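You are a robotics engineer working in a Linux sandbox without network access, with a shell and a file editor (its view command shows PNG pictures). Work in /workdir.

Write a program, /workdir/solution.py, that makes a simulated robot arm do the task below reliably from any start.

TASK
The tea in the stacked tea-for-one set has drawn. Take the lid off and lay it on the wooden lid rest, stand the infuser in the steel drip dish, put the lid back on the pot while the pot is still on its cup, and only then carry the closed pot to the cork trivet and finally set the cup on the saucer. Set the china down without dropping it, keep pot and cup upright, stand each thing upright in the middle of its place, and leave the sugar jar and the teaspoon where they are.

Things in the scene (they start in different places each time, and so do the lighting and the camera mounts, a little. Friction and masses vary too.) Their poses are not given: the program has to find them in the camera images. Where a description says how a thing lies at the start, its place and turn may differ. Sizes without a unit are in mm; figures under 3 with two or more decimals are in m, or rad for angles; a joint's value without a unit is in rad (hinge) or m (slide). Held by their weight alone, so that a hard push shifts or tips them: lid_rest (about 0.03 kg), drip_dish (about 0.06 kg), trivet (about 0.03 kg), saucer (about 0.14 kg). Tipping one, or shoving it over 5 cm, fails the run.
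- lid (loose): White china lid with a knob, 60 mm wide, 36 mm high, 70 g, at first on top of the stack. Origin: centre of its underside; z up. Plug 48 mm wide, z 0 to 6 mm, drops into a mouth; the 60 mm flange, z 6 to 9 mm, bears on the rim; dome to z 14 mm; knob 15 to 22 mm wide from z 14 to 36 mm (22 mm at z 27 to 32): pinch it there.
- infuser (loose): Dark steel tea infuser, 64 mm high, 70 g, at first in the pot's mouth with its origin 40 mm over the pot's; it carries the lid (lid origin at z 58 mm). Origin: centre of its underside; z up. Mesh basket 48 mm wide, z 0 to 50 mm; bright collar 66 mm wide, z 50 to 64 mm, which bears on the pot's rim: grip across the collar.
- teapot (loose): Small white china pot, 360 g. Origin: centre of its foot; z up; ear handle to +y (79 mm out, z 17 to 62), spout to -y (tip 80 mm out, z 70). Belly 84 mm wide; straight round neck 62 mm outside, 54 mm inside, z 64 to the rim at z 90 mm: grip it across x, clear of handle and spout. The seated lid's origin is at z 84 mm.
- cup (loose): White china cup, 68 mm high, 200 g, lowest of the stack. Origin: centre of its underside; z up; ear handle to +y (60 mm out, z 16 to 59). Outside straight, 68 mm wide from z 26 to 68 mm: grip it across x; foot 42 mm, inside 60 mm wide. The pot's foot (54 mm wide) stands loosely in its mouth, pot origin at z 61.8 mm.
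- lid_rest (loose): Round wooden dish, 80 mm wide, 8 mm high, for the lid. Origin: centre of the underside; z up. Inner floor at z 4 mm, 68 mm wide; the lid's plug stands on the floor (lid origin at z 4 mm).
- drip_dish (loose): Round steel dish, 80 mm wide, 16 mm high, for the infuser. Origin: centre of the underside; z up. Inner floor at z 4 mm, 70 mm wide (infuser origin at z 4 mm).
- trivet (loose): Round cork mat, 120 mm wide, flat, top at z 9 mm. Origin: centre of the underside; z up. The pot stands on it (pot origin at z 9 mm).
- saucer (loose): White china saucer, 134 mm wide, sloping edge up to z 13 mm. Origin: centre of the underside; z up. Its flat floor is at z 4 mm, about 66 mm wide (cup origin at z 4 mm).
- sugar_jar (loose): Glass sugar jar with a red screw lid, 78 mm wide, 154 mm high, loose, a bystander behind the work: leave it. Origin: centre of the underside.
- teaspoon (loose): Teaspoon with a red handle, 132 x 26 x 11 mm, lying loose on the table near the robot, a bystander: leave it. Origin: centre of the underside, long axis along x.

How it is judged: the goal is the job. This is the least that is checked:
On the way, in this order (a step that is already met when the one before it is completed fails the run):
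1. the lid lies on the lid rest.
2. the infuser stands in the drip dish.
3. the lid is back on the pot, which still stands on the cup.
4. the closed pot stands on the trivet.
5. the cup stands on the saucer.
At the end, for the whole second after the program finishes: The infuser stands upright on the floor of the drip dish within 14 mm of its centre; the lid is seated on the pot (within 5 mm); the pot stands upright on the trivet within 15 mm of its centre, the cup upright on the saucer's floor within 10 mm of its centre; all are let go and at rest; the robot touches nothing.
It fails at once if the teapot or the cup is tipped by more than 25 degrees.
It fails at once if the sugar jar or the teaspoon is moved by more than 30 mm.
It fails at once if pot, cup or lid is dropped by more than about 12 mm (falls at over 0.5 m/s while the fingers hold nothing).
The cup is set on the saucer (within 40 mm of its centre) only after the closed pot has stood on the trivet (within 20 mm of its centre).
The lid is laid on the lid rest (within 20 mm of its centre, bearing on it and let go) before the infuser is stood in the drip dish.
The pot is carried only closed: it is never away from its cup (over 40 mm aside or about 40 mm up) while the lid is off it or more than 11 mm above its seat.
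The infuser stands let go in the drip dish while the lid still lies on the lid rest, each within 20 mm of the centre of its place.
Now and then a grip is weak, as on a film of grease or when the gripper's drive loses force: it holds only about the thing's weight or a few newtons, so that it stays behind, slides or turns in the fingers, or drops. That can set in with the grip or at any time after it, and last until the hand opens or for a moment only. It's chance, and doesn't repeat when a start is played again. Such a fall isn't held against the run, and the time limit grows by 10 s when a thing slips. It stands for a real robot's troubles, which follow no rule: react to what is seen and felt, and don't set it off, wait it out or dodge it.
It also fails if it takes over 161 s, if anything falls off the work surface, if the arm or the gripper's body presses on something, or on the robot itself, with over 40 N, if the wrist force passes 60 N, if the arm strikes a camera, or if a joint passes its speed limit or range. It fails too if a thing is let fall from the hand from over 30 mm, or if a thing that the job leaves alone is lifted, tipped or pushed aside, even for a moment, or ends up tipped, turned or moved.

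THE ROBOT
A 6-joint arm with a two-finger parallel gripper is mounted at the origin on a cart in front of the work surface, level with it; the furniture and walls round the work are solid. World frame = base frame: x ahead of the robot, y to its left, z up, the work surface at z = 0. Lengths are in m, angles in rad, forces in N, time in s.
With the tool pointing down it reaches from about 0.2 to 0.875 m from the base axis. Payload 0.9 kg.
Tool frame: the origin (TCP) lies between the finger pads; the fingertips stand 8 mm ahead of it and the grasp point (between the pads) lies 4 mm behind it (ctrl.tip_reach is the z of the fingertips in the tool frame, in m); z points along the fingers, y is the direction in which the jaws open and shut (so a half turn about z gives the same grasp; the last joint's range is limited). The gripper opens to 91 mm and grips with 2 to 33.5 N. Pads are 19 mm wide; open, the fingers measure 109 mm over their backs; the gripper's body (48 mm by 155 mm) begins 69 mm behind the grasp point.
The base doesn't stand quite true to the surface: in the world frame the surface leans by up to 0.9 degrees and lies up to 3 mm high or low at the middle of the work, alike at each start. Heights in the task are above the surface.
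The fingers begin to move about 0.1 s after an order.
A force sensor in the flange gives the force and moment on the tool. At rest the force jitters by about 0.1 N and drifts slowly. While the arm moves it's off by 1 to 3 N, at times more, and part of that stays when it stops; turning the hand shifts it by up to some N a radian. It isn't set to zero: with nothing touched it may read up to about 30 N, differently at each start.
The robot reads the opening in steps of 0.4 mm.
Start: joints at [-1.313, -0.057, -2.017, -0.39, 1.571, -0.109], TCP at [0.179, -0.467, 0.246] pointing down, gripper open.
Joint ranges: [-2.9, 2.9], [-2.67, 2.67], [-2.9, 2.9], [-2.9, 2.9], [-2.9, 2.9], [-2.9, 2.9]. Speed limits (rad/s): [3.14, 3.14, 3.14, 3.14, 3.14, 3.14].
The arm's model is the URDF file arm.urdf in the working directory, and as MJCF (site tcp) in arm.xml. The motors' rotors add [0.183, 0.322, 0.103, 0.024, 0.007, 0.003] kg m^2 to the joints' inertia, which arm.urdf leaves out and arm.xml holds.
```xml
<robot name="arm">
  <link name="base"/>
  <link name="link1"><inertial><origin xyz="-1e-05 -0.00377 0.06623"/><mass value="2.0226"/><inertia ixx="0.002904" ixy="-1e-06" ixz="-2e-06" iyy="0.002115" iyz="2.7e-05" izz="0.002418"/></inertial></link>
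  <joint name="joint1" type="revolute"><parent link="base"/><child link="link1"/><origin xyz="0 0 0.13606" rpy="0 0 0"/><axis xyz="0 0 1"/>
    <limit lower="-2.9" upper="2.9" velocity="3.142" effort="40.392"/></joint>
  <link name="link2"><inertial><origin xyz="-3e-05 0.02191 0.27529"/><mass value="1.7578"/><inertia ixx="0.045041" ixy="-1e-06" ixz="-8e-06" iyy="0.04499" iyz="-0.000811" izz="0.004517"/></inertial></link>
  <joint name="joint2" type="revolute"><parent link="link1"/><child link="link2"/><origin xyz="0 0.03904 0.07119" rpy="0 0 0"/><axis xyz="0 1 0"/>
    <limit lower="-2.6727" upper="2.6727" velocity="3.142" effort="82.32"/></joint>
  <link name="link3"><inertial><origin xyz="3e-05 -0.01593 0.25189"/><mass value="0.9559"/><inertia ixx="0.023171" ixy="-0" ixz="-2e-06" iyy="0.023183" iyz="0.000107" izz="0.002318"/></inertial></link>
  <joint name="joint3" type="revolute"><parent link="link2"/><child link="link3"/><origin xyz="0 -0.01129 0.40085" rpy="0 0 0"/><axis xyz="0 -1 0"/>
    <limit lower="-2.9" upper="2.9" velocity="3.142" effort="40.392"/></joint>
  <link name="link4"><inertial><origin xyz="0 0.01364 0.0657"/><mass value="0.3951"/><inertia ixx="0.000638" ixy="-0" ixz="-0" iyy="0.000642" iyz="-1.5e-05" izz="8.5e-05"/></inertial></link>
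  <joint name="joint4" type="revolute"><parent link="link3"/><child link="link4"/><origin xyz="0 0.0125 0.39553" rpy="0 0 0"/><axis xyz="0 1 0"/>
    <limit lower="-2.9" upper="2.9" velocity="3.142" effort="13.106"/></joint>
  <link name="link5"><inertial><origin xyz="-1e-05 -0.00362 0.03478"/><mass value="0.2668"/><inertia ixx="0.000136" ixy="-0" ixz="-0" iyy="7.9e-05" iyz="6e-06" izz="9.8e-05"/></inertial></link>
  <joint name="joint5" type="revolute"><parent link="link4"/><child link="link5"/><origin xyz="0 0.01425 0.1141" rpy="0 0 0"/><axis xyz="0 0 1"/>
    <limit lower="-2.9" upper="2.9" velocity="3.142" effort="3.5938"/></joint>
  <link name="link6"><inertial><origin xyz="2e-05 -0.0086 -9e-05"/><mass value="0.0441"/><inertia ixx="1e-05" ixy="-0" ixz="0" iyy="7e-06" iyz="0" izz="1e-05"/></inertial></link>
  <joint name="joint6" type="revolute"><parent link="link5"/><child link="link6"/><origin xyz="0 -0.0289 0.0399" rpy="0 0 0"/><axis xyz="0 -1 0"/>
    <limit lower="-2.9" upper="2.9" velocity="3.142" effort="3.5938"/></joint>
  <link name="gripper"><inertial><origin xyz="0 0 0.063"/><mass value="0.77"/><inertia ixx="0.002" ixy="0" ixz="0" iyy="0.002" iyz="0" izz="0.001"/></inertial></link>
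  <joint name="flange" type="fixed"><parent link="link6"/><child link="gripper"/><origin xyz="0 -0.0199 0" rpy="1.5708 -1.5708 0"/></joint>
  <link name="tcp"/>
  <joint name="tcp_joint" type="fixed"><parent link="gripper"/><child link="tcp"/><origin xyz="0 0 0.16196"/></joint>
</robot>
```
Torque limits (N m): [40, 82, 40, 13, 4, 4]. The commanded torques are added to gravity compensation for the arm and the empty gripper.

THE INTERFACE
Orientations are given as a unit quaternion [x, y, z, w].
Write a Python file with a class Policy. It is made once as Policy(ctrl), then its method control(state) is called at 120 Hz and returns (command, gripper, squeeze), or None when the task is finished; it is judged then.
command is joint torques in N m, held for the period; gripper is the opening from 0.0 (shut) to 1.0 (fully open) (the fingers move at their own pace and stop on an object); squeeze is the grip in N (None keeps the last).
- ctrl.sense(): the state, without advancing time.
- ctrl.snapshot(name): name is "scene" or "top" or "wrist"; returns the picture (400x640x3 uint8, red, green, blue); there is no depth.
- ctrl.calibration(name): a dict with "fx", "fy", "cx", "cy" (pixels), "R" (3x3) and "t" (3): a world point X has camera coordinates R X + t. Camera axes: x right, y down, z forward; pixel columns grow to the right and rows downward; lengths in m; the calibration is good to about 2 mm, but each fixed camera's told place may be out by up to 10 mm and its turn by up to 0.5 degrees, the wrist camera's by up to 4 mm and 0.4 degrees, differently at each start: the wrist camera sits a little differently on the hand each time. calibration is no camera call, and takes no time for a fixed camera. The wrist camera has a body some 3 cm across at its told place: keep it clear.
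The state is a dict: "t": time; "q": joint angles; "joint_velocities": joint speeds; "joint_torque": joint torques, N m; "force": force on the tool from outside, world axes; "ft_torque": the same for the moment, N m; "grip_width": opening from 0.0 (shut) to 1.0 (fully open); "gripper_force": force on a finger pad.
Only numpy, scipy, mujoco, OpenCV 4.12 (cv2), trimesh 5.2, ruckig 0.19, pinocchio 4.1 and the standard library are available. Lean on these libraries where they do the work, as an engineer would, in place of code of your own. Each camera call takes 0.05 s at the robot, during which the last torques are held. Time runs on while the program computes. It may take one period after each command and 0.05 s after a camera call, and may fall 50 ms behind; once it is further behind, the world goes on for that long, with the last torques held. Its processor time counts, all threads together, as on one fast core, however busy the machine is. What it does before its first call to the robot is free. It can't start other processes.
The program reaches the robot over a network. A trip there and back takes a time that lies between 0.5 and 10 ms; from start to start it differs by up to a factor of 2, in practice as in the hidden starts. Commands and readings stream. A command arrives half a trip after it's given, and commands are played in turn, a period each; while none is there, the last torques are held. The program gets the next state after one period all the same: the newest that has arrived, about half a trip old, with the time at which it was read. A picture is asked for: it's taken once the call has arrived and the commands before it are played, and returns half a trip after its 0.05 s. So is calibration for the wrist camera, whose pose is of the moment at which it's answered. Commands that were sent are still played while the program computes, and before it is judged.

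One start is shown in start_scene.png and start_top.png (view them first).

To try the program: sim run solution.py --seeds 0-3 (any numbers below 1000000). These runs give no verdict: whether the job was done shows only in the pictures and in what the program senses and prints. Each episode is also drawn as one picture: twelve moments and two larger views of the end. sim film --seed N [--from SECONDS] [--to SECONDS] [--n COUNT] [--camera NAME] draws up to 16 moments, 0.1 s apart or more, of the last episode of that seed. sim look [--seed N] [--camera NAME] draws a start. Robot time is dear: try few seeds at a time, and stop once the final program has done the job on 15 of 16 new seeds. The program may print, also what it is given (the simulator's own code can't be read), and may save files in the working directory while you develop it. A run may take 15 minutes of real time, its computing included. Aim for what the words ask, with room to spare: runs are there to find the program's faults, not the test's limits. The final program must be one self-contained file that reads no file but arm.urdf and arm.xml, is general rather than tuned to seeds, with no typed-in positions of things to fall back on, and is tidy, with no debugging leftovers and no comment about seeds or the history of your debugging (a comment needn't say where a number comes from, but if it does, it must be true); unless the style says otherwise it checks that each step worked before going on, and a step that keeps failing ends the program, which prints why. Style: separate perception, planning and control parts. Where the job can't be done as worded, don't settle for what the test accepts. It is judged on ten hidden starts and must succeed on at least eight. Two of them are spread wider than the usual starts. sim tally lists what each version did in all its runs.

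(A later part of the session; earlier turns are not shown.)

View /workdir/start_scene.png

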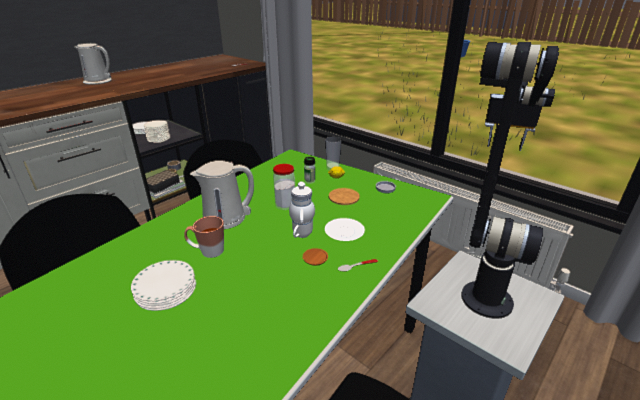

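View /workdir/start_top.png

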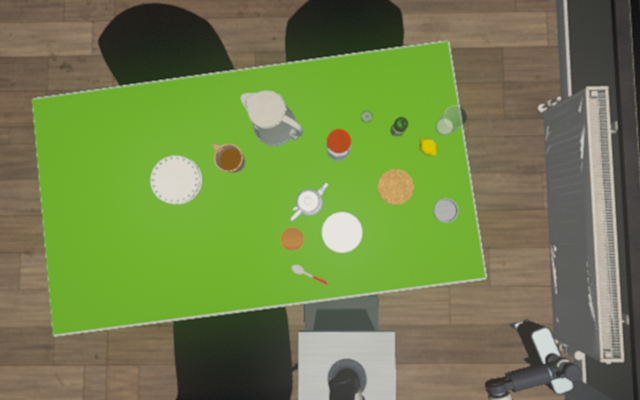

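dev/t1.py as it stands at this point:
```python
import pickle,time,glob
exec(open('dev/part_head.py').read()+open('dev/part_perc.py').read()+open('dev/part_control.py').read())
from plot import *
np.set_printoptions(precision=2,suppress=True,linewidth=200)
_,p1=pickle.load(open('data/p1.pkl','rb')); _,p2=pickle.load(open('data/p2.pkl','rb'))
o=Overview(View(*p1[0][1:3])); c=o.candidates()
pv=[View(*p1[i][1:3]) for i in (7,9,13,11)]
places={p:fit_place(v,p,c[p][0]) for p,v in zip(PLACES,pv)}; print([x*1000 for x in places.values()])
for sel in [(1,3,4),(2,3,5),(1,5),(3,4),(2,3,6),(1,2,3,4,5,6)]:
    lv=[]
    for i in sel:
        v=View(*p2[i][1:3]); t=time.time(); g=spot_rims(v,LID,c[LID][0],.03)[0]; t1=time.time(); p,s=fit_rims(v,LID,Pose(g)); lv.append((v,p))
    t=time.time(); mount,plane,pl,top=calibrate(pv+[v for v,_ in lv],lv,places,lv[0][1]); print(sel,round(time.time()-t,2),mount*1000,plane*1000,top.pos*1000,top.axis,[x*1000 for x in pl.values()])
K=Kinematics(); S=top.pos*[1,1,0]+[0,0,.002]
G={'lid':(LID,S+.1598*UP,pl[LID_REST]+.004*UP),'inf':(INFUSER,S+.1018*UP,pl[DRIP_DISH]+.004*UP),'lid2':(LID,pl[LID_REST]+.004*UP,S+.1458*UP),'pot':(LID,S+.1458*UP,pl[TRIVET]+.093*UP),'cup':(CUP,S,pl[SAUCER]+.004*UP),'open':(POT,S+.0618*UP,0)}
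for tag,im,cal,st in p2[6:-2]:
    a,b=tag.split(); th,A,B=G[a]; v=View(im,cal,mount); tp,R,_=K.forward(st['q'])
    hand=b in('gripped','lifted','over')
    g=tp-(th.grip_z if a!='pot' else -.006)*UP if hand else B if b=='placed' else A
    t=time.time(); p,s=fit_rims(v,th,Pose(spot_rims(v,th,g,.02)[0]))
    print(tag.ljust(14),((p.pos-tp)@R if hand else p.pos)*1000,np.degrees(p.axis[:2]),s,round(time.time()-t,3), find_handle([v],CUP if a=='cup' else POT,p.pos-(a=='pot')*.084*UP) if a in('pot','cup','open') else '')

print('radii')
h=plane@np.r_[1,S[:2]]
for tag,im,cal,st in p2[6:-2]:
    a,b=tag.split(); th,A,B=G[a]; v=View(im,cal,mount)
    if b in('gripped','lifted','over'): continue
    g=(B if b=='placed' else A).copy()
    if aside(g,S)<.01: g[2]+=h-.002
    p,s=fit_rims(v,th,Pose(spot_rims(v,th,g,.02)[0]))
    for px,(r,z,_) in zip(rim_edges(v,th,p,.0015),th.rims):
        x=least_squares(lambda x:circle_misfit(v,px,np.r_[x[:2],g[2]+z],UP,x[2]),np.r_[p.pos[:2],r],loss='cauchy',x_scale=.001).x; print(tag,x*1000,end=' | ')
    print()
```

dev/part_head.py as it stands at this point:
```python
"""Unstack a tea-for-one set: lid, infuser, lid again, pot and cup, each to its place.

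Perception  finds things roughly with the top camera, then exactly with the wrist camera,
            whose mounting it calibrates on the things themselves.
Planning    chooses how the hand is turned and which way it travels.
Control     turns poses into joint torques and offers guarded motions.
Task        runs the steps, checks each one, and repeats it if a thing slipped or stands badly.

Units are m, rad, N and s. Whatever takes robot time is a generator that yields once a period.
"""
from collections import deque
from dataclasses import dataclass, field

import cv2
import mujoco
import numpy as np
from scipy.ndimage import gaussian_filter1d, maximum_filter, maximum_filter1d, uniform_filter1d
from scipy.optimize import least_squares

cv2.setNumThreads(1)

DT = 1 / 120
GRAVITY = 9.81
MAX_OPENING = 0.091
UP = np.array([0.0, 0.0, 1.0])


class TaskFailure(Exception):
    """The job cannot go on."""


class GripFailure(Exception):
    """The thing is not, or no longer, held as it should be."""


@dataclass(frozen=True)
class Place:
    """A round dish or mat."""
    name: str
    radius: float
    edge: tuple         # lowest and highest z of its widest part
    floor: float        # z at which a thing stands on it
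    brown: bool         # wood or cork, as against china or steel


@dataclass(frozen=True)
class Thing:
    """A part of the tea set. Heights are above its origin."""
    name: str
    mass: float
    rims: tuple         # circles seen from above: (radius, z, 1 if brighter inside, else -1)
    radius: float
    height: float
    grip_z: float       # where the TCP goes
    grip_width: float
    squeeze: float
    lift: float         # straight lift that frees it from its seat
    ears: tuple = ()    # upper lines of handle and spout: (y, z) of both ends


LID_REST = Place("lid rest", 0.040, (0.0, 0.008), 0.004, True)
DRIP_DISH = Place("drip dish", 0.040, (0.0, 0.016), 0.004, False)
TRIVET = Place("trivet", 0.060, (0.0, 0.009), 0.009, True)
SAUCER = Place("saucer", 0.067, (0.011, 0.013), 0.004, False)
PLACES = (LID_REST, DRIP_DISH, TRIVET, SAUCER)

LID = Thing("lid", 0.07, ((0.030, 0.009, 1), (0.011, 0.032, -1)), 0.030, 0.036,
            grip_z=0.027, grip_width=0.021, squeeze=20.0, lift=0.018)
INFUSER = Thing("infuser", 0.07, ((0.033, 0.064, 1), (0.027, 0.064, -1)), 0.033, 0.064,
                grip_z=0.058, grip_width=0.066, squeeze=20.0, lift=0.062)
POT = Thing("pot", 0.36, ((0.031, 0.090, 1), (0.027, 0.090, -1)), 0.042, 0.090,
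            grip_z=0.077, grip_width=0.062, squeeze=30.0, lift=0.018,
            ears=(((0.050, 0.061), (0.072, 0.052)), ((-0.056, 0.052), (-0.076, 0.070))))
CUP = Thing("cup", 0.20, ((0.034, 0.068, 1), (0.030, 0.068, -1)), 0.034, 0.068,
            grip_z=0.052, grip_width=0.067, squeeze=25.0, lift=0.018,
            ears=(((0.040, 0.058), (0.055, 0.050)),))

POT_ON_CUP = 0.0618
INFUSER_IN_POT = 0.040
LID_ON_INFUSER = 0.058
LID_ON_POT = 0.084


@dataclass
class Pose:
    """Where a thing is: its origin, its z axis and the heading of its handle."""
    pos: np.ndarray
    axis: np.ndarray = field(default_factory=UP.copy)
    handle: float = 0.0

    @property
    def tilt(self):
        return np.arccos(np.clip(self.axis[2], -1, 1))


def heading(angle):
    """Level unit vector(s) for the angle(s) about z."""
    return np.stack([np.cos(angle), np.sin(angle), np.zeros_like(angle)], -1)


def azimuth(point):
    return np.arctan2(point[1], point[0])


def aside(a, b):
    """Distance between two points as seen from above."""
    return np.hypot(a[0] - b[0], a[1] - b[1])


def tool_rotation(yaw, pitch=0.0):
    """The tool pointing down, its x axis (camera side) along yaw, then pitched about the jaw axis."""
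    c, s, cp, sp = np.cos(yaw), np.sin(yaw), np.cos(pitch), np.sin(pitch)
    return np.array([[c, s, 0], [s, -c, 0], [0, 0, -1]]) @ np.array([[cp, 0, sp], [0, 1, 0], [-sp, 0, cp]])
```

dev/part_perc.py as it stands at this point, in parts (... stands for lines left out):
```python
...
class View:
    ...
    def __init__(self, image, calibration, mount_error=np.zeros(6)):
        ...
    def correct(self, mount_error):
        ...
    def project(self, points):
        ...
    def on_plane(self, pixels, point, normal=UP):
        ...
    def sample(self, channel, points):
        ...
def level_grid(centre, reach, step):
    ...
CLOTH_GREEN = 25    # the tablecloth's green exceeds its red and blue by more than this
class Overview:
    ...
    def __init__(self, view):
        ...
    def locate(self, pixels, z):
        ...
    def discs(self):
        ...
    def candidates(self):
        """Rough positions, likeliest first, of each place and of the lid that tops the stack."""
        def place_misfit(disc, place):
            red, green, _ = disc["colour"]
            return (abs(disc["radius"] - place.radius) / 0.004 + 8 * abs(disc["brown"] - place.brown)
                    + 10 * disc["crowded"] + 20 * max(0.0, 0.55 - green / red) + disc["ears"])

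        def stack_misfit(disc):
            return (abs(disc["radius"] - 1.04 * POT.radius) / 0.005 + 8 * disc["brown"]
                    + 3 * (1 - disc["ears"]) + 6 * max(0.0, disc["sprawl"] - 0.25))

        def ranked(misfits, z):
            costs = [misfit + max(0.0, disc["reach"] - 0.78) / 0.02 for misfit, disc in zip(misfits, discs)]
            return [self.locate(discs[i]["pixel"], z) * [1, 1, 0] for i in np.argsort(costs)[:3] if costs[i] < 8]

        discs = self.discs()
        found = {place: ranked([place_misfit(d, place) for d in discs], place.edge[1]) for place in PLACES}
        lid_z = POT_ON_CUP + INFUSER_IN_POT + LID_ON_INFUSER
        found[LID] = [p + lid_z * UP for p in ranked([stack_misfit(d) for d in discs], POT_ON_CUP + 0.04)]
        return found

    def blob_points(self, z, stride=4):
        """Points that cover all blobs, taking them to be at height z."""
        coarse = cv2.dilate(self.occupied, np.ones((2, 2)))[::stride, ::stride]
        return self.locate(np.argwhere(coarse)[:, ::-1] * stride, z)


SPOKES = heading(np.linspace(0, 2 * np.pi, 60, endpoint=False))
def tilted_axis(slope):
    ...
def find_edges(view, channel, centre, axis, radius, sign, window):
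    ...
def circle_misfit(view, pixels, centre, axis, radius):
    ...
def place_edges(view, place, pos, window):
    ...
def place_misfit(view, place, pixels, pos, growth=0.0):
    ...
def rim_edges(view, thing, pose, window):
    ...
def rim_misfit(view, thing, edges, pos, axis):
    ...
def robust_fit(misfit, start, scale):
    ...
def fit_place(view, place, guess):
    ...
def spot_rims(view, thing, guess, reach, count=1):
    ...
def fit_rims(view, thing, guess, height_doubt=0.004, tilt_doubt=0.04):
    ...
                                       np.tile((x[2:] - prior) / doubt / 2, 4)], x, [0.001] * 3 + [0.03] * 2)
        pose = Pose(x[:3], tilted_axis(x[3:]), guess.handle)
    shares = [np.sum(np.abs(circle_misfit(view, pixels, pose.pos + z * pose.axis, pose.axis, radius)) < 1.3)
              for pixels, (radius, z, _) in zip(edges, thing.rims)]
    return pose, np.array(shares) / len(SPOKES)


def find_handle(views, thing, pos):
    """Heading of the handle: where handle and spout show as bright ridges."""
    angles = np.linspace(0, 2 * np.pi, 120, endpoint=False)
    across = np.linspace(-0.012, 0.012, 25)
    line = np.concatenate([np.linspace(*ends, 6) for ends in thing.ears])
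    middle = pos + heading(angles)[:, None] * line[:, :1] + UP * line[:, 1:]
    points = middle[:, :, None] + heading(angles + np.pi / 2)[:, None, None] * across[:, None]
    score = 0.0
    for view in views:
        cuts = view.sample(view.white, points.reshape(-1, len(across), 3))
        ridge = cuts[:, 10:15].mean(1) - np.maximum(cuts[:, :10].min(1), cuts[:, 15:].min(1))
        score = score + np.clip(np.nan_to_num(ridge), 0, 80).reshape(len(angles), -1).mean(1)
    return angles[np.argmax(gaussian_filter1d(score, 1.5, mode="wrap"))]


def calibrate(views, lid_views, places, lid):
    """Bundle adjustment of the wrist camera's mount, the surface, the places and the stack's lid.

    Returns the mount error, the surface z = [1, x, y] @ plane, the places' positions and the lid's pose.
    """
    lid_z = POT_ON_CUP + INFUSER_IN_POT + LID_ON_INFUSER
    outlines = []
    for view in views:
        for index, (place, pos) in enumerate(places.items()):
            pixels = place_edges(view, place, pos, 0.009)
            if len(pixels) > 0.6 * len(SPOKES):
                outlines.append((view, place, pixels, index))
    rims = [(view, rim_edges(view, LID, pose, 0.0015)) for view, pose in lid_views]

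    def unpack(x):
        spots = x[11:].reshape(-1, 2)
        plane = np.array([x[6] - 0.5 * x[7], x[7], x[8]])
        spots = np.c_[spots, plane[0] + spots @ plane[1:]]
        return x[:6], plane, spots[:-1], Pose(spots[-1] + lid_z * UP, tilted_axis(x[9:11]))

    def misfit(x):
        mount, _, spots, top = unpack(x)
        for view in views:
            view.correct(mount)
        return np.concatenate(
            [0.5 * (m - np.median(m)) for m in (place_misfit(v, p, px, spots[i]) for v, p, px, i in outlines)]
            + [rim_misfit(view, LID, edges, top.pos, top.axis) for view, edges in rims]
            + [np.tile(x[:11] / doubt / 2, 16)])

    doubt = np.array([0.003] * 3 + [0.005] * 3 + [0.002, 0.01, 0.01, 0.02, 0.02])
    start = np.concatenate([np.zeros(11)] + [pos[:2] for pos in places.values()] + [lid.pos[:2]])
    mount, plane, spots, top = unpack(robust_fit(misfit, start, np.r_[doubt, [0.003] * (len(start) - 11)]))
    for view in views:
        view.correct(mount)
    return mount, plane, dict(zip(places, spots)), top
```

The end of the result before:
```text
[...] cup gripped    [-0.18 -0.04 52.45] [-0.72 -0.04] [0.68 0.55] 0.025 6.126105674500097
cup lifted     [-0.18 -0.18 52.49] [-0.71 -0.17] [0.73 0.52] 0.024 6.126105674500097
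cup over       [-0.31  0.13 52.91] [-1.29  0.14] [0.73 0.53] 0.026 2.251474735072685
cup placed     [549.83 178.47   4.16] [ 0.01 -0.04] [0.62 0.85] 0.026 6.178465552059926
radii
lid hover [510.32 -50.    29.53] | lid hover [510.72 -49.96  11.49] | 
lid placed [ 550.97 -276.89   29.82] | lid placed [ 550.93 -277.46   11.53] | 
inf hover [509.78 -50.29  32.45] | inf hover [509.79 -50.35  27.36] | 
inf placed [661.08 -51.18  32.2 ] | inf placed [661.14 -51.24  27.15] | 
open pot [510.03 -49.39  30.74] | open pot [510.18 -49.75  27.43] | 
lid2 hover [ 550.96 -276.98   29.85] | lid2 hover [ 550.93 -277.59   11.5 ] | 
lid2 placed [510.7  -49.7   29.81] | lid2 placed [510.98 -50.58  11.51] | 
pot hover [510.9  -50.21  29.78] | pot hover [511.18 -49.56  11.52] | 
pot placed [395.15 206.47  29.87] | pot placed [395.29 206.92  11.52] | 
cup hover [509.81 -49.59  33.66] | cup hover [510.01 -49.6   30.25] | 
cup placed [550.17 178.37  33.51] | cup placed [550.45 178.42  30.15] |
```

```bash
cd /workdir; python - <<'E'
s=open('dev/part_head.py').read()
s=s.replace("((0.030, 0.009, 1), (0.011, 0.032, -1))","((0.0298, 0.009, 1), (0.0114, 0.032, -1))").replace("((0.033, 0.064, 1), (0.027, 0.064, -1))","((0.0324, 0.064, 1), (0.0272, 0.064, -1))").replace("((0.031, 0.090, 1), (0.027, 0.090, -1))","((0.0307, 0.090, 1), (0.0273, 0.090, -1))").replace("((0.034, 0.068, 1), (0.030, 0.068, -1))","((0.0336, 0.068, 1), (0.0302, 0.068, -1))")
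s=s.replace("LID_ON_POT = 0.084\n",'''LID_ON_POT = 0.084
LID_ON_STACK = POT_ON_CUP + INFUSER_IN_POT + LID_ON_INFUSER

CLOSED_POT = replace(POT, name="closed pot", mass=POT.mass + LID.mass, height=LID_ON_POT + LID.height,
                     rims=tuple((radius, z + LID_ON_POT, sign) for radius, z, sign in LID.rims))
''').replace("import dataclass, field","import dataclass, field, replace\nfrom itertools import permutations")
open('dev/part_head.py','w').write(s)
s=open('dev/part_perc.py').read()
s=s.replace("        lid_z = POT_ON_CUP + INFUSER_IN_POT + LID_ON_INFUSER\n","").replace("    lid_z = POT_ON_CUP + INFUSER_IN_POT + LID_ON_INFUSER\n","").replace("lid_z","LID_ON_STACK")
a=s.index("    def blob_points"); b=s.index("SPOKES = ")
s=s[:a]+'''    def clutter(self, known):
        """Cylinders [x, y, radius, top] over the blobs outside the known discs (centre, radius).

        Heights cannot be seen from above: a thin blob counts as flat, any other as generously tall.
        """
        rest = self.occupied.copy()
        for centre, radius in known:
            pixel = self.view.project(centre)
            cv2.circle(rest, pixel.round().astype(int), int(radius / self.view.on_plane(pixel, centre)[1]), 0, -1)
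        room = cv2.distanceTransform(cv2.morphologyEx(rest, cv2.MORPH_CLOSE, np.ones((5, 5))), cv2.DIST_L2, 5)
        cells = np.argwhere(cv2.dilate(cv2.morphologyEx(rest, cv2.MORPH_OPEN, np.ones((2, 2))),
                                       np.ones((2, 2)), anchor=(0, 0))[::4, ::4]) * 4
        top = np.minimum(6 * maximum_filter(room, 41)[tuple(cells.T)] * self.view.eye[2] / self.view.focal[0], 0.24)
        flat = top < 0.1
        points = np.where(flat[:, None], self.locate(cells[:, ::-1], 0.0), self.locate(cells[:, ::-1], 0.06))
        cylinders = np.c_[points[:, :2], np.full(len(top), 0.008), np.where(flat, 0.012, top)]
        return cylinders[np.hypot(*points[:, :2].T) < 0.92]


'''+s[b:]
a=s.index("def find_handle")
s=s[:a]+'''def detect(view, thing, guess, reach, lookalikes=(), tries=3, **doubts):
    """The pose of a thing within reach of the guessed position, or None.

    lookalikes are the centres of other rims, which are not to be taken for the thing's.
    """
    best, best_share = None, 0.0
    for pos in spot_rims(view, thing, guess, reach, tries):
        pixel = view.project(pos + thing.rims[0][1] * UP)
        if any(aside(view.on_plane(pixel, other)[0], other) < 0.006 for other in lookalikes):
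            continue
        pose, shares = fit_rims(view, thing, Pose(pos), **doubts)
        if shares.min() > 0.3 and shares.mean() > max(0.52, best_share):
            best, best_share = pose, shares.mean()
        if best_share > 0.72:
            break
    if best and thing.ears:
        best.handle = find_handle([view], thing, best.pos)
    return best


'''+s[a:]
open('dev/part_perc.py','w').write(s)
E
cat > dev/part_plan.py <<'E'
# ============================================================================
# Planning
# ============================================================================

@dataclass
class World:
    """What is known of the table and what stands on it."""
    outline: np.ndarray
    plane: np.ndarray
    clutter: np.ndarray
    places: dict
    things: dict

    def surface(self, point):
        """The point of the table under a point."""
        return np.r_[point[:2], self.plane @ np.r_[1.0, point[:2]]]

    def obstacles(self, without=None):
        """Upright cylinders [x, y, radius, top] round everything but the given thing."""
        rows = [[*pos[:2], place.radius, pos[2] + place.edge[1]] for place, pos in self.places.items()]
        for thing, pose in self.things.items():
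            if thing is not without:
                rows.append([*pose.pos[:2], thing.radius, pose.pos[2] + thing.height])
                rows += [[*(pose.pos + y * heading(pose.handle))[:2], 0.012, pose.pos[2] + 0.075]
                         for y in ear_offsets(thing)]
        return np.vstack([rows, self.clutter])

    def lookalikes(self, thing):
        """Centres of the other rims that show the same pattern of edges as the thing's."""
        if thing in (LID, CLOSED_POT):
            return [pose.pos + other.rims[0][1] * UP for other, pose in self.things.items()
                    if other in (LID, CLOSED_POT) and other is not thing]
        return [self.places[DRIP_DISH] + DRIP_DISH.edge[1] * UP]


def ear_offsets(thing):
    """Where along its y axis a thing may have a handle or spout."""
    return [side * abs(y) for ends in thing.ears[-1:] for y, _ in ends for side in (1, -1)[:len(thing.ears)]]


def hand_shape(opening, held=None):
    """Upright cylinders [x, y, radius, bottom] round the hand and its load, relative to the TCP."""
    rows = [[0.0, y, 0.034, 0.070] for y in np.linspace(-0.054, 0.054, 4)]
    rows.append([0.069, 0.0, 0.035, 0.115])
    for side in (-1, 1):
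        rows += [[0.0, side * (opening / 2 + 0.004), 0.012, -0.008], [0.0, side * (opening / 2 + 0.015), 0.022, 0.04]]
    if held:
        rows.append([0.0, 0.0, held.radius, -held.grip_z])
        rows += [[side * y, 0.0, 0.012, 0.012 - held.grip_z] for y in ear_offsets(held) if y > 0 for side in (-1, 1)]
    return np.array(rows)


class Planner:
    """Chooses hand headings and paths. Things are carried low and over bare table, where a fall does least harm."""

    SIDE_MARGIN = 0.022
    TOP_MARGIN = 0.014
    WRIST_RANGE = 2.0
    INNER_REACH = 0.33

    def __init__(self, world):
        self.world = world

    @staticmethod
    def side_gaps(xy, yaw, shape, obstacles):
        """Level distances, indexed [pose, part of the hand, obstacle]."""
        spin = np.exp(1j * yaw)[:, None]
        parts = (xy[:, 0] + 1j * xy[:, 1])[:, None] + spin * (shape[:, 0] + 1j * shape[:, 1])
        return np.abs(parts[..., None] - (obstacles[:, 0] + 1j * obstacles[:, 1])) - shape[:, 2:3] - obstacles[:, 2]

    def best_yaw(self, tcp, shape, obstacles, now, along=None):
        """The hand's heading with most room at tcp and least turning; if given, near the line 'along'."""
        yaws = azimuth(tcp) + np.linspace(-self.WRIST_RANGE, self.WRIST_RANGE, 101)
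        side = self.side_gaps(np.tile(tcp[:2], (len(yaws), 1)), yaws, shape, obstacles)
        above = tcp[2] + shape[:, 3:] - obstacles[:, 3]
        room = np.maximum(side, 2 * above)
        matters = np.ptp(room, axis=0) > 0.004
        room = np.where(matters, room, 1.0).min((1, 2))
        cost = 8 * np.maximum(0, 1 - room / 0.04) ** 2 + np.abs(yaws - azimuth(tcp) - now[3] + azimuth(now))
        cost += 0.3 * (yaws - azimuth(tcp)) ** 2
        if along is not None:
            cost += 200 * np.sin(yaws - along) ** 2
        return yaws[np.argmin(cost)]

    def route(self, start, goal, shape, obstacles, carrying=False):
        """Poses from start to goal: the cheapest of a family of arcs, raised where something is in the way."""
        chord = goal[:2] - start[:2]
        length = np.linalg.norm(chord)
        near = np.linalg.norm(obstacles[:, :2] - (start[:2] + goal[:2]) / 2, axis=1) < length / 2 + 0.25
        u = np.linspace(0, 1, int(length / 0.012) + 8)[:, None]
        across = np.array([-chord[1], chord[0]]) / max(length, 0.15)
        bulges = np.linspace(-0.2, 0.2, 5) if carrying else np.linspace(-0.2, 0.2, 3)
        best_cost, best = np.inf, None
        for first, second in [(a, b) for a in bulges for b in bulges if carrying or a == b]:
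            path = start + u * (goal - start)
            path[:, :2] += 3 * u * (1 - u) * ((1 - u) * first + u * second) * across
            cost = self.set_heights(path, shape, obstacles[near], carrying)
            if cost < best_cost:
                best_cost, best = cost, path
        return np.vstack([start, best, goal])

    def set_heights(self, path, shape, obstacles, carrying):
        """Give the path the heights that keep it clear, and return its cost."""
        side = self.side_gaps(path[:, :2], path[:, 3], shape, obstacles)
        clear = obstacles[:, 3] - shape[:, 3:] + self.TOP_MARGIN
        # What the hand has to stand beside at either end need not be given a wider berth on the way.
        margin = np.full(clear.shape, self.SIDE_MARGIN)
        for end in (0, -1):
            margin = np.where(path[end, 2] < clear - 0.002, np.minimum(margin, side[end] - 0.002), margin)
        table = self.world.plane[0] + path[:, :2] @ self.world.plane[1:] - shape[:, 3].min()
        z = np.maximum(np.where(side < margin, clear, 0.0).max((1, 2), initial=0.0),
                       table + 0.018 if carrying else path[:, 2])
        z[[0, -1]] = np.maximum(z[[0, -1]], path[[0, -1], 2])
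        steps = np.linalg.norm(np.diff(path[:, :2], axis=0, prepend=path[:1, :2]), axis=1)
        run = np.cumsum(steps)
        path[:, 2] = (maximum_filter1d(z, 3 if carrying else 1) - 2.0 * np.abs(run - run[:, None])).max(1)

        weight = 1 + 300 * np.maximum(0, self.INNER_REACH - np.hypot(*path[:, :2].T))
        if carrying:
            below = np.linalg.norm(path[:, None, :2] - obstacles[:, :2], axis=2) - obstacles[:, 2]
            inside = np.array([cv2.pointPolygonTest(self.world.outline, point, True) for point in path[:, :2].tolist()])
            weight += 30 * (path[:, 2] - table) + 2.0 * (below < 0.04).any(1) + 100 * np.maximum(0, 0.08 - inside)
        return steps @ weight + np.abs(np.diff(path[:, 2])).sum()


def trajectory(poses, speed):
    """One pose a period along a polyline, from rest to rest, smoothed to bound acceleration and jerk."""
    poses = np.asarray(poses)
    moves = np.diff(poses, axis=0)
    turns = np.abs(moves[:, 3] - np.diff(azimuth(poses.T)))
    spans = np.max([np.linalg.norm(moves[:, :3] * [1, 1, 1.3], axis=1) / speed, turns / 1.7,
                    np.abs(moves[:, 4]) / 0.8], axis=0)
    times = np.r_[0.0, np.cumsum(spans + 1e-9)]
    ticks = np.arange(-28, times[-1] / DT + 29) * DT
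    samples = np.stack([np.interp(ticks, times, column) for column in poses.T], 1)
    for width in (37, 19):
        samples = uniform_filter1d(samples, width, axis=0, mode="nearest")
    return samples


E
cat > dev/part_robot.py <<'E'


class Robot:
    """The arm, hand and cameras, with motions that watch the force sensor and the grip."""

    BUMP_FORCE = 12.0
    TOUCH_FORCE = 2.0
    TOUCH_SPEED = 0.018

    def __init__(self, ctrl):
        self.ctrl = ctrl
        self.kin = Kinematics()
        self.state = ctrl.sense()
        pos, rot = self.tool()
        self.pose = np.r_[pos, azimuth(rot[:, 0]), 0.0]
        self.servo = Servo(self.kin, self.state["q"], self.pose)
        self.forces = deque([self.state["force"]] * 40, maxlen=40)
        self.opening, self.squeeze, self.payload = MAX_OPENING, 10.0, 0.0
        self.held_width = None

    def observe(self, state):
        self.state = state
        self.forces.append(state["force"])

    def command(self):
        return self.servo.step(self.state, self.pose, self.payload), self.opening / MAX_OPENING, self.squeeze

    def tool(self):
        return self.kin.forward(self.state["q"])[:2]

    def width(self):
        return self.state["grip_width"] * MAX_OPENING

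    def force(self, count):
        """Mean of the latest force readings."""
        return np.mean(list(self.forces)[-count:], axis=0)

    def picture(self, camera, mount_error=np.zeros(6)):
        return View(self.ctrl.snapshot(camera), self.ctrl.calibration(camera), mount_error)

    def wait(self, seconds):
        for _ in range(round(seconds / DT)):
            yield

    def settle(self):
        calm = 0
        for _ in range(round(0.8 / DT)):
            yield
            calm = calm + 1 if np.abs(self.state["joint_velocities"][:5]).max() < 0.006 else 0
            if calm >= 8:
                return

    def trouble(self):
        """What, if anything, calls for a stop."""
        if self.held_width and self.width() < self.held_width - 0.008:
            return GripFailure("it slipped out of the fingers")
        if np.linalg.norm(self.force(3) - self.force(40)) > self.BUMP_FORCE:
            return Bump("the hand met something")
        return None

    def move(self, poses, speed=0.35):
        """Follow a polyline from the present pose. In trouble, brake along it and raise."""
        samples = trajectory(np.vstack([self.pose, poses]), speed)
        index, rate, trouble = 0.0, 1.0, None
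        while index < len(samples) - 1 and rate > 0:
            low = int(index)
            self.pose = samples[low] + (index - low) * (samples[low + 1] - samples[low])
            yield
            trouble = trouble or self.trouble()
            if trouble:
                rate -= DT / (0.08 if isinstance(trouble, Bump) else 0.2)
            index += rate
        if trouble:
            raise trouble

    def shift(self, offset, speed):
        yield from self.move(self.pose + np.r_[offset, 0.0, 0.0], speed)

    def grip(self, squeeze):
        """Close the fingers until they stop; returns their opening."""
        self.opening, self.squeeze = 0.0, squeeze
        yield from self.await_fingers()
        return self.width()

    def release(self, opening):
        self.opening, self.payload, self.held_width = opening, 0.0, None
        yield from self.await_fingers()

    def await_fingers(self):
        yield from self.wait(0.15)
        widths = deque(maxlen=14)
        for _ in range(round(1.5 / DT)):
            yield
            widths.append(self.width())
            if len(widths) == widths.maxlen and np.ptp(widths) < 0.0005:
                return

    def touch_down(self, depth):
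        """Lower the load slowly until its support bears it. Returns whether that happened within depth."""
        yield from self.wait(0.1)
        free, lowest, speed = self.force(18)[2], self.pose[2] - depth, 0.0
        while self.pose[2] > lowest:
            speed = min(self.TOUCH_SPEED, speed + 0.15 * DT)
            self.pose = self.pose - [0, 0, speed * DT, 0, 0]
            yield
            if isinstance(trouble := self.trouble(), GripFailure):
                raise trouble
            push = self.force(4)[2] - free - self.payload * GRAVITY
            lag = self.tool()[0][2] - self.pose[2]
            if (push > self.TOUCH_FORCE and lag > 0.001) or push > 4 * self.TOUCH_FORCE:
                self.pose[2] += lag
                self.payload = 0.0
                self.servo.restart(self.pose)
                yield from self.wait(0.1)
                return True
        return False


E
cat > dev/part_task.py <<'E'
# ============================================================================
# Task
# ============================================================================

class Task:
    """The job, step by step."""

    ATTEMPTS = 4
    SURVEY_HEIGHT = 0.27
    HOVER = 0.065       # from the grip up to where a thing is looked at
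    APPROACH = 0.010    # the last stretch of a descent, made by feel

    def __init__(self, robot):
        self.robot = robot
        self.mount_error = np.zeros(6)
        self.world = self.planner = None

    def run(self):
        try:
            yield from self.survey()
            things = self.world.things
            yield from self.put_on_place(LID, LID_REST, 0.008)
            yield from self.put_on_place(INFUSER, DRIP_DISH, 0.008)
            pot = yield from self.find(POT)
            yield from self.transfer(LID, pot.pos + LID_ON_POT * UP, 0.0035, "pot")
            del things[LID]
            things[CLOSED_POT] = things.pop(POT)
            yield from self.put_on_place(CLOSED_POT, TRIVET, 0.008)
            yield from self.put_on_place(CUP, SAUCER, 0.006)
            self.report("The job is done.")
        except (TaskFailure, Bump) as failure:
            self.report(f"Giving up: {failure}.")
        yield from self.robot.settle()

    def report(self, text):
        print(f"[{self.robot.state['t']:5.1f} s] {text}")

    def look(self):
        yield from self.robot.settle()
        return self.robot.picture("wrist", self.mount_error)

    def travel(self, goal, without=None):
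        """Move the empty hand to a pose."""
        shape = hand_shape(self.robot.opening)
        yield from self.robot.move(self.planner.route(self.robot.pose, goal, shape, self.world.obstacles(without)))

    # ---- finding things ----

    def survey(self):
        """Find the places and the stack, calibrate the wrist camera on them and set up the world model."""
        robot = self.robot
        overview = Overview(robot.picture("top"))
        candidates = overview.candidates()
        for item, spots in candidates.items():
            if not spots:
                raise TaskFailure(f"the top camera shows no {item.name}")

        def tour_length(order):
            stops = [robot.pose] + [candidates[item][0] for item in (*order, LID)]
            return sum(map(aside, stops, stops[1:]))

        yield from robot.shift((self.SURVEY_HEIGHT - robot.pose[2]) * UP, 0.3)
        views, rough, found = [], {}, {}
        for item in (*min(permutations(PLACES), key=tour_length), LID):
            rough[item], found[item], view = yield from self.identify(item, candidates[item])
            views.append(view)

        lid = found.pop(LID)
        lid_views = [(views[-1], lid)]
        lean = 0.3 if np.hypot(*lid.pos[:2]) > 0.52 else -0.3
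        for turn, pitch in ((1.6, 0.0), (0.0, lean)):
            yaw = azimuth(lid.pos) + turn
            yield from robot.move(np.r_[lid.pos - 0.105 * tool_rotation(yaw, pitch)[:, 2], yaw, pitch])
            view = yield from self.look()
            if pose := detect(view, LID, lid.pos, 0.02):
                views.append(view)
                lid_views.append((view, pose))
        if len(lid_views) < 2:
            raise TaskFailure("the lid was not seen from enough sides to calibrate the wrist camera")
        yield from robot.settle()
        self.mount_error, plane, places, lid = calibrate(views, lid_views, found, lid)

        known = [(rough[place], place.radius + 0.012) for place in PLACES]
        known.append((rough[LID] * [1, 1, 0.7], 0.105))
        clutter = overview.clutter(known)
        top_error = np.mean([places[place] - rough[place] for place in PLACES], axis=0)[:2]
        clutter[:, :2] += top_error
        cup = lid.pos - LID_ON_STACK * UP
        pot = cup + POT_ON_CUP * UP
        stack_views = [view for view, _ in lid_views]
        things = {LID: lid, INFUSER: Pose(pot + INFUSER_IN_POT * UP),
                  POT: Pose(pot, handle=find_handle(stack_views, POT, pot)),
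                  CUP: Pose(cup, handle=find_handle(stack_views, CUP, cup))}
        self.world = World(overview.outline + np.float32(top_error), plane, clutter, places, things)
        self.planner = Planner(self.world)

    def identify(self, item, spots):
        """Look at the spots in turn until the item is at one. Returns the spot, the fit and the view."""
        robot = self.robot
        for spot in spots:
            goal = np.r_[spot[:2], self.SURVEY_HEIGHT, azimuth(spot) - (1.6 if item is LID else 0.4)]
            middle = (robot.pose + goal) / 2
            middle[:2] *= max(1.0, 0.38 / np.hypot(*middle[:2]))
            yield from robot.move([middle, goal], 0.4)
            view = yield from self.look()
            fit = detect(view, LID, spot, 0.055) if item is LID else fit_place(view, item, spot)
            if fit is not None:
                return spot, fit, view
        raise TaskFailure(f"the wrist camera finds no {item.name}")

    def grip_pose(self, thing, pose):
        """Where and how turned the hand grips a thing."""
        tcp = pose.pos + thing.grip_z * pose.axis
        yaw = self.planner.best_yaw(tcp, hand_shape(open_width(thing), thing), self.world.obstacles(thing),
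                                    self.robot.pose, pose.handle if thing.ears else None)
        return np.r_[tcp, yaw, 0.0]

    def inspect(self, thing):
        """Look closely at where a thing is thought to be; returns its pose or None."""
        robot, guess = self.robot, self.world.things[thing]
        hover = self.grip_pose(thing, guess) + [0, 0, self.HOVER, 0, 0]
        if aside(hover, robot.pose) < 0.01 and robot.pose[2] < hover[2] - 0.02:
            hover[[0, 1, 3]] = robot.pose[[0, 1, 3]]
        yield from self.travel(hover, thing)
        yield from robot.release(MAX_OPENING)
        view = yield from self.look()
        return detect(view, thing, guess.pos, 0.025, self.world.lookalikes(thing))

    def find(self, thing):
        pose = yield from self.inspect(thing)
        if pose is None:
            raise TaskFailure(f"the {thing.name} is not to be found upright")
        self.world.things[thing] = pose
        return pose

    # ---- moving things ----

    def put_on_place(self, thing, place, tolerance):
        yield from self.transfer(thing, self.world.places[place] + place.floor * UP, tolerance, place.name)

    def transfer(self, thing, goal, tolerance, goal_name):
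        """Bring a thing's origin to the goal, until the camera confirms that it stands there."""
        for attempt in range(self.ATTEMPTS + 1):
            pose = yield from self.find(thing)
            if aside(pose.pos, goal) < tolerance and abs(pose.pos[2] - goal[2]) < 0.005 and pose.tilt < 0.08:
                self.report(f"The {thing.name} is on the {goal_name}, {1000 * aside(pose.pos, goal):.1f} mm off centre.")
                return
            if attempt < self.ATTEMPTS:
                try:
                    in_hand = yield from self.pick(thing, pose)
                    in_hand = yield from self.carry(thing, in_hand, goal)
                    yield from self.set_down(thing, in_hand, goal)
                except GripFailure as failure:
                    self.report(f"Trouble with the {thing.name}: {failure}.")
                    yield from self.robot.release(open_width(thing))
        raise TaskFailure(f"the {thing.name} is not on the {goal_name} after {self.ATTEMPTS} tries")

    def pick(self, thing, pose):
        """Grip a thing and lift it free. Returns its pose in the tool frame."""
        robot = self.robot
        grip = self.grip_pose(thing, pose)
        robot.opening = open_width(thing)
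        above = np.r_[grip[:2], max(robot.pose[2], grip[2] + self.HOVER), grip[3:]]
        if aside(grip, robot.pose) > 0.004 or abs(grip[3] - robot.pose[3]) > 0.15:
            yield from self.travel(above, thing)
        yield from robot.move([above, grip], 0.14)
        yield from robot.settle()
        width = yield from robot.grip(thing.squeeze)
        if abs(width - thing.grip_width) > 0.005:
            raise GripFailure(f"the fingers closed to {1000 * width:.0f} mm")
        in_hand = to_tool(pose, *robot.tool())
        in_hand.pos[1] = 0.0
        robot.held_width, robot.payload = width, thing.mass
        yield from robot.shift(thing.lift * UP, 0.1)
        return (yield from self.check_hold(thing, in_hand))

    def check_hold(self, thing, in_hand):
        """Measure the pose of the held thing in the tool frame."""
        view = yield from self.look()
        tool = self.robot.tool()
        pose, shares = fit_rims(view, thing, to_world(in_hand, *tool), 0.008, 0.1)
        if shares[0] < 0.45:
            raise GripFailure("it is not seen in the hand")
        return to_tool(pose, *tool)

    def carry(self, thing, in_hand, goal):
        robot = self.robot
        obstacles = self.world.obstacles(thing)
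        yaw = self.planner.best_yaw(goal + thing.grip_z * UP, hand_shape(open_width(thing), thing), obstacles, robot.pose)
        above = np.r_[goal + thing.lift.__class__(0.022) * UP - tool_rotation(yaw) @ in_hand.pos, yaw, 0.0]
        shape = hand_shape(thing.grip_width, thing)
        yield from robot.move(self.planner.route(robot.pose, above, shape, obstacles, carrying=True), 0.22)
        return (yield from self.check_hold(thing, in_hand))

    def set_down(self, thing, in_hand, goal):
        robot = self.robot
        yaw = robot.pose[3]
        yield from robot.move(np.r_[goal + self.APPROACH * UP - tool_rotation(yaw) @ in_hand.pos, yaw, 0.0], 0.08)
        if not (yield from robot.touch_down(self.APPROACH + 0.01)):
            raise TaskFailure(f"the {thing.name} met no support")
        self.world.things[thing] = replace(to_world(in_hand, *robot.tool()), handle=yaw)
        yield from robot.release(open_width(thing))


def open_width(thing):
    return min(MAX_OPENING, thing.grip_width + 0.03)


def to_tool(pose, tool_pos, tool_rot):
    return Pose((pose.pos - tool_pos) @ tool_rot, pose.axis @ tool_rot)


def to_world(pose, tool_pos, tool_rot):
    return Pose(tool_pos + tool_rot @ pose.pos, tool_rot @ pose.axis)


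class Policy:
    def __init__(self, ctrl):
        self.robot = Robot(ctrl)
        self.steps = Task(self.robot).run()

    def control(self, state):
        self.robot.observe(state)
        try:
            next(self.steps)
        except StopIteration:
            return None
        return self.robot.command()
E
sed -i 's/thing.lift.__class__(0.022)/0.026/' dev/part_task.py
python - <<'E'
s=open('/workdir/dev/part_head.py').read()
s=s.replace('''@dataclass(frozen=True)
class Place''','''class Bump(Exception):
    """An unexpected force stopped a motion."""


@dataclass(frozen=True)
class Place''')
open('/workdir/dev/part_head.py','w').write(s)
E
cat dev/part_{head,perc,plan,control,robot,task}.py > solution.py
cat > dev/harness.py <<'E'

# ---------------- development harness ----------------
import pickle, traceback
np.set_printoptions(precision=1,suppress=True,linewidth=200)
LOG=[];PICS=[];FITS=[]
_pic=Robot.picture
def pic(self,cam,*a,**k):
    v=_pic(self,cam,*a,**k); v.id=len(PICS)
    PICS.append(dict(t=self.state['t'],cam=cam,im=cv2.imencode('.bmp',v.rgb.astype(np.uint8))[1],cal=dict(fx=v.focal[0],fy=v.focal[1],cx=v.middle[0],cy=v.middle[1],R=v.told_rot,t=-v.told_rot@v.told_eye),mount=a[0] if a else np.zeros(6),tool=self.tool())); return v
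Robot.picture=pic
_fit=fit_rims
def fit_rims(view,thing,*a,**k):
    p,s=_fit(view,thing,*a,**k); FITS.append((view.id,thing.name,thing.rims,p.pos.copy(),p.axis.copy(),s)); return p,s
_P=Policy
class Policy(_P):
    def __init__(s,ctrl):
        s.robot=Robot(ctrl); s.task=Task(s.robot); s.steps=s.task.run(); s.key='%08x'%(hash(tuple(np.round(ctrl.calibration('top')['t'],6)))&0xffffffff); print('KEY',s.key)
    def control(s,st):
        try: out=_P.control(s,st)
        except Exception: print(traceback.format_exc()); out=None
        r=s.robot
        if out is None:
            w=s.task.world
            pickle.dump(dict(log={k:np.array([l[k] for l in LOG]) for k in LOG[0]},pics=PICS,fits=FITS,world=w and dict(outline=w.outline,plane=w.plane,clutter=w.clutter,places={p.name:v for p,v in w.places.items()})),open('data/run_%s.pkl'%s.key,'wb'))
            if w: print('mount',s.task.mount_error*1000,'plane',w.plane*1000)
            return None
        out=inject(s,st,out)
        LOG.append(dict(st,pose=r.pose.copy(),qd=r.servo.refs[1],tau=out[0],tcp=r.tool()[0],opening=out[1],held=r.held_width or 0,squeeze=r.squeeze))
        return out
def inject(s,st,out): return out
E
cat > dev/go.sh <<'E'
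#!/bin/bash
# usage: go.sh seeds [inject file]
cd /workdir; cat solution.py dev/harness.py $2 > dev/logged.py
sim run dev/logged.py --seeds $1 > data/out.txt
awk '/^seed [0-9]+:/{s=$2; sub(":","",s)} /KEY/{system("mv data/run_"$2".pkl data/s"s".pkl")}' data/out.txt
grep -v KEY data/out.txt | sed 's/(forces smoothed.*limit)//'
E
chmod +x dev/go.sh; dev/go.sh 2-5
```

```text
seed 2: ran (1.93 s)
  peaks : {'wrist_N': 0.71, 'joint_speed': 0.08}
  printed:
    Traceback (most recent call last):
      File "/workdir/dev/logged.py", line 1001, in control
        try: out=_P.control(s,st)
                 ~~~~~~~~~~^^^^^^
      File "/workdir/dev/logged.py", line 979, in control
        next(self.steps)
        ~~~~^^^^^^^^^^^^
      File "/workdir/dev/logged.py", line 774, in run
        yield from self.survey()
      File "/workdir/dev/logged.py", line 819, in survey
        rough[item], found[item], view = yield from self.identify(item, candidates[item])
                                         ^^^^^^^^^^^^^^^^^^^^^^^^^^^^^^^^^^^^^^^^^^^^^^^^
      File "/workdir/dev/logged.py", line 856, in identify
        middle = (robot.pose + goal) / 2
                  ~~~~~~~~~~~^~~~~~
    ValueError: operands could not be broadcast together with shapes (5,) (4,) 
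seed 3: ran (1.93 s)
  peaks : {'wrist_N': 0.71, 'joint_speed': 0.08}
  printed:
    Traceback (most recent call last):
      File "/workdir/dev/logged.py", line 1001, in control
        try: out=_P.control(s,st)
                 ~~~~~~~~~~^^^^^^
      File "/workdir/dev/logged.py", line 979, in control
        next(self.steps)
        ~~~~^^^^^^^^^^^^
      File "/workdir/dev/logged.py", line 774, in run
        yield from self.survey()
      File "/workdir/dev/logged.py", line 819, in survey
        rough[item], found[item], view = yield from self.identify(item, candidates[item])
                                         ^^^^^^^^^^^^^^^^^^^^^^^^^^^^^^^^^^^^^^^^^^^^^^^^
      File "/workdir/dev/logged.py", line 856, in identify
        middle = (robot.pose + goal) / 2
                  ~~~~~~~~~~~^~~~~~
    ValueError: operands could not be broadcast together with shapes (5,) (4,) 
seed 4: ran (1.93 s)
  peaks : {'wrist_N': 0.7, 'joint_speed': 0.08}
  printed:
    Traceback (most recent call last):
      File "/workdir/dev/logged.py", line 1001, in control
        try: out=_P.control(s,st)
                 ~~~~~~~~~~^^^^^^
      File "/workdir/dev/logged.py", line 979, in control
        next(self.steps)
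        ~~~~^^^^^^^^^^^^
      File "/workdir/dev/logged.py", line 774, in run
        yield from self.survey()
      File "/workdir/dev/logged.py", line 819, in survey
        rough[item], found[item], view = yield from self.identify(item, candidates[item])
                                         ^^^^^^^^^^^^^^^^^^^^^^^^^^^^^^^^^^^^^^^^^^^^^^^^
      File "/workdir/dev/logged.py", line 856, in identify
        middle = (robot.pose + goal) / 2
                  ~~~~~~~~~~~^~~~~~
    ValueError: operands could not be broadcast together with shapes (5,) (4,) 
seed 5: ran (1.93 s)
  peaks : {'wrist_N': 0.7, 'joint_speed': 0.08}
  printed:
    Traceback (most recent call last):
      File "/workdir/dev/logged.py", line 1001, in control
        try: out=_P.control(s,st)
                 ~~~~~~~~~~^^^^^^
      File "/workdir/dev/logged.py", line 979, in control
        next(self.steps)
        ~~~~^^^^^^^^^^^^
      File "/workdir/dev/logged.py", line 774, in run
        yield from self.survey()
      File "/workdir/dev/logged.py", line 819, in survey
        rough[item], found[item], view = yield from self.identify(item, candidates[item])
                                         ^^^^^^^^^^^^^^^^^^^^^^^^^^^^^^^^^^^^^^^^^^^^^^^^
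      File "/workdir/dev/logged.py", line 856, in identify
        middle = (robot.pose + goal) / 2
                  ~~~~~~~~~~~^~~~~~
    ValueError: operands could not be broadcast together with shapes (5,) (4,) 
seed 2 drawn, picture: /workdir/pics/film_7_2.png
seed 3 drawn, picture: /workdir/pics/film_7_3.png
seed 4 drawn, picture: /workdir/pics/film_7_4.png
seed 5 drawn, picture: /workdir/pics/film_7_5.png
4 run
```

```bash
cd /workdir; sed -i 's/(1.6 if item is LID else 0.4)\]/(1.6 if item is LID else 0.4), 0.0]/' solution.py; wc -l solution.py; grep -c "^class Policy" solution.py; time dev/go.sh 2
```

```text
982 solution.py
1
seed 2: ran (73.0 s, 0.43 s of it while the program computed)
  peaks : {'wrist_N': 6.09, 'joint_speed': 0.57}
  printed:
    [ 21.5 s] The lid is on the lid rest, 0.6 mm off centre.
    [ 35.1 s] The infuser is on the drip dish, 1.2 mm off centre.
    [ 48.5 s] The lid is on the pot, 0.5 mm off centre.
    [ 59.4 s] The closed pot is on the trivet, 1.3 mm off centre.
    [ 71.5 s] The cup is on the saucer, 1.0 mm off centre.
    [ 71.5 s] The job is done.
    mount [-0.9 -0.8 -2.7  8.2 -1.4 -2.8] plane [-1.3  5.1 -4.4]
seed 2 drawn, picture: /workdir/pics/film_8_2.png
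1 run

real	3m32.753s
user	0m0.063s
sys	0m0.047s
```

View /workdir/pics/film_8_2.png

```bash
cd /workdir; time dev/go.sh 3-8
```

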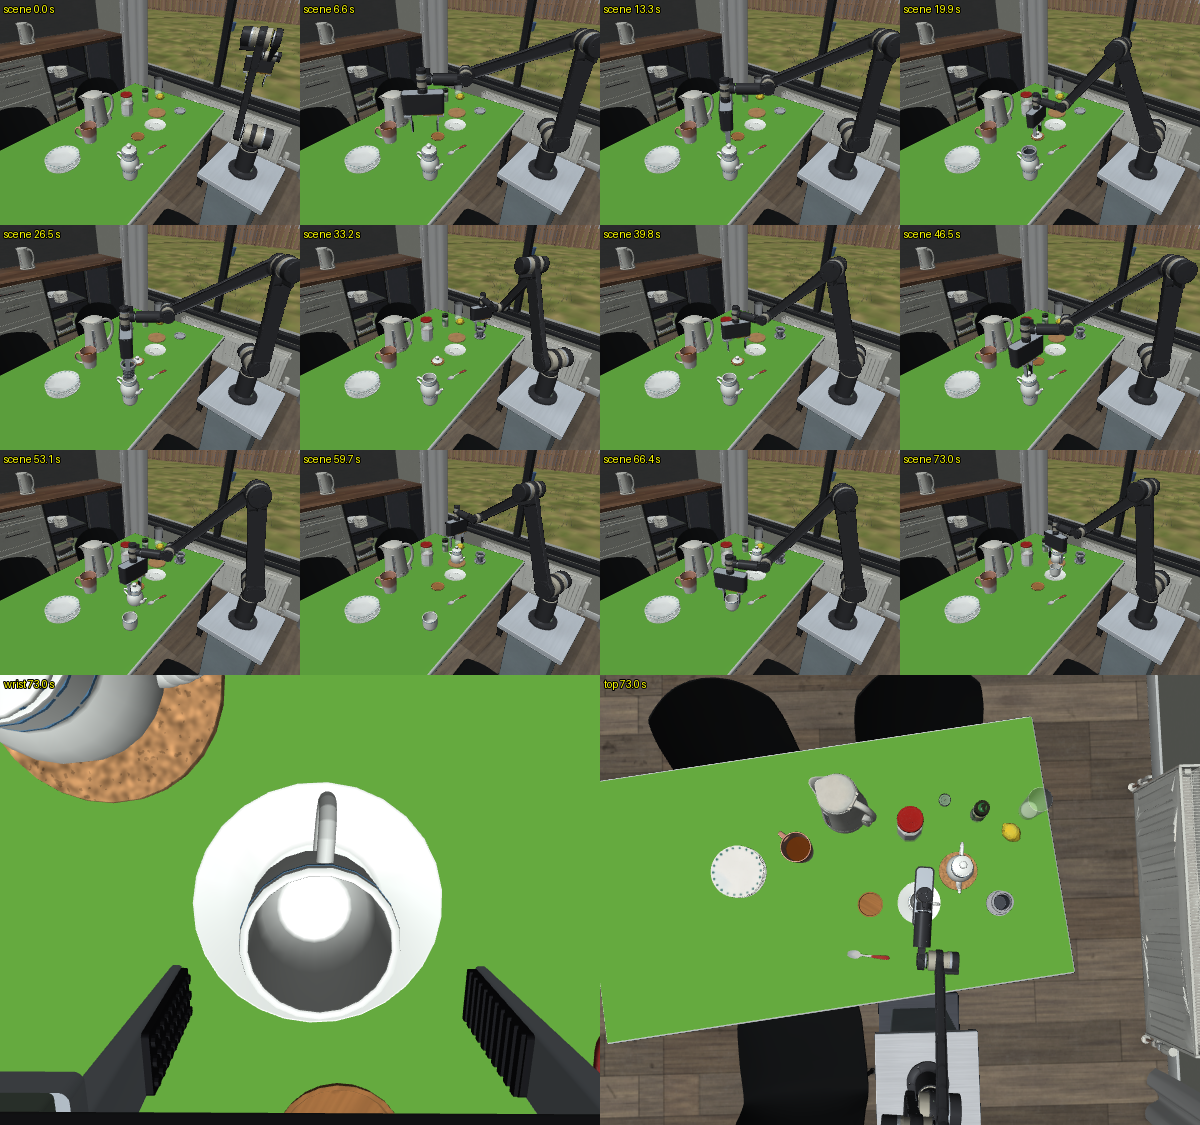

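```text
seed 3: ran (72.48 s, 0.34 s of it while the program computed)
  peaks : {'wrist_N': 5.77, 'joint_speed': 0.58}
  printed:
    [ 22.2 s] The lid is on the lid rest, 0.7 mm off centre.
    [ 33.4 s] The infuser is on the drip dish, 0.5 mm off centre.
    [ 47.2 s] The lid is on the pot, 0.2 mm off centre.
    [ 57.6 s] The closed pot is on the trivet, 3.2 mm off centre.
    [ 71.0 s] Giving up: the cup is not to be found upright.
    mount [ 0.1  1.6 -1.1  8.9 -1.5 -1.6] plane [ 0.   5.2 12.1]
seed 4: ran (73.04 s, 0.5 s of it while the program computed)
  peaks : {'wrist_N': 5.43, 'joint_speed': 0.58}
  printed:
    [ 21.8 s] The lid is on the lid rest, 0.7 mm off centre.
    [ 34.7 s] The infuser is on the drip dish, 0.5 mm off centre.
    [ 41.7 s] Trouble with the lid: it slipped out of the fingers.
    [ 51.8 s] The lid is on the pot, 0.6 mm off centre.
    [ 60.8 s] The closed pot is on the trivet, 2.4 mm off centre.
    [ 71.6 s] The cup is on the saucer, 1.0 mm off centre.
    [ 71.6 s] The job is done.
    mount [ 0.5  3.1 -3.3  7.4 -2.8  2.1] plane [-4.4  9.2 -1.7]
seed 5: ran (41.1 s, 0.18 s of it while the program computed)
  peaks : {'wrist_N': 3.4, 'joint_speed': 0.58}
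  printed:
    [ 23.7 s] Trouble with the lid: it slipped out of the fingers.
    [ 39.7 s] Giving up: the lid is not on the lid rest after 4 tries.
    mount [-1.5  3.6 -2.   2.2  0.7 -2.2] plane [ 2.4 -4.5 24.1]
seed 6: ran (60.86 s, 0.35 s of it while the program computed)
  peaks : {'wrist_N': 12.03, 'joint_speed': 0.57}
  printed:
    [ 25.2 s] The lid is on the lid rest, 0.2 mm off centre.
    [ 37.8 s] The infuser is on the drip dish, 0.3 mm off centre.
    [ 55.2 s] The lid is on the pot, 0.8 mm off centre.
    [ 59.4 s] Giving up: the hand met something.
    mount [-2.1 -1.2 -0.1  0.5  2.9  1. ] plane [ 7.5 -6.8  7. ]
seed 7: ran (65.4 s, 0.28 s of it while the program computed)
  peaks : {'wrist_N': 5.48, 'joint_speed': 0.59}
  printed:
    [ 21.9 s] The lid is on the lid rest, 0.8 mm off centre.
    [ 32.1 s] The infuser is on the drip dish, 0.4 mm off centre.
    [ 44.5 s] The lid is on the pot, 1.0 mm off centre.
    [ 54.5 s] The closed pot is on the trivet, 0.7 mm off centre.
    [ 64.0 s] The cup is on the saucer, 0.2 mm off centre.
    [ 64.0 s] The job is done.
    mount [ 1.1  2.8 -0.7 15.  -2.   2. ] plane [-2.1  4.7 -4.5]
seed 8: ran (65.78 s, 0.3 s of it while the program computed)
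  peaks : {'wrist_N': 4.7, 'joint_speed': 0.58}
  printed:
    [ 21.5 s] The lid is on the lid rest, 0.3 mm off centre.
    [ 31.7 s] The infuser is on the drip dish, 0.7 mm off centre.
    [ 43.2 s] The lid is on the pot, 1.3 mm off centre.
    [ 53.0 s] The closed pot is on the trivet, 3.3 mm off centre.
    [ 64.1 s] The cup is on the saucer, 2.4 mm off centre.
    [ 64.1 s] The job is done.
    mount [ 2.  -0.5 -1.7  3.8 -5.4 -5.1] plane [ 1.3  1.4 14.1]
seed 3 drawn, picture: /workdir/pics/film_14_3.png
seed 4 drawn, picture: /workdir/pics/film_14_4.png
seed 5 drawn, picture: /workdir/pics/film_14_5.png
seed 6 drawn, picture: /workdir/pics/film_14_6.png
seed 7 drawn, picture: /workdir/pics/film_14_7.png
seed 8 drawn, picture: /workdir/pics/film_14_8.png
6 run

real	4m58.988s
user	0m0.048s
sys	0m0.067s
```

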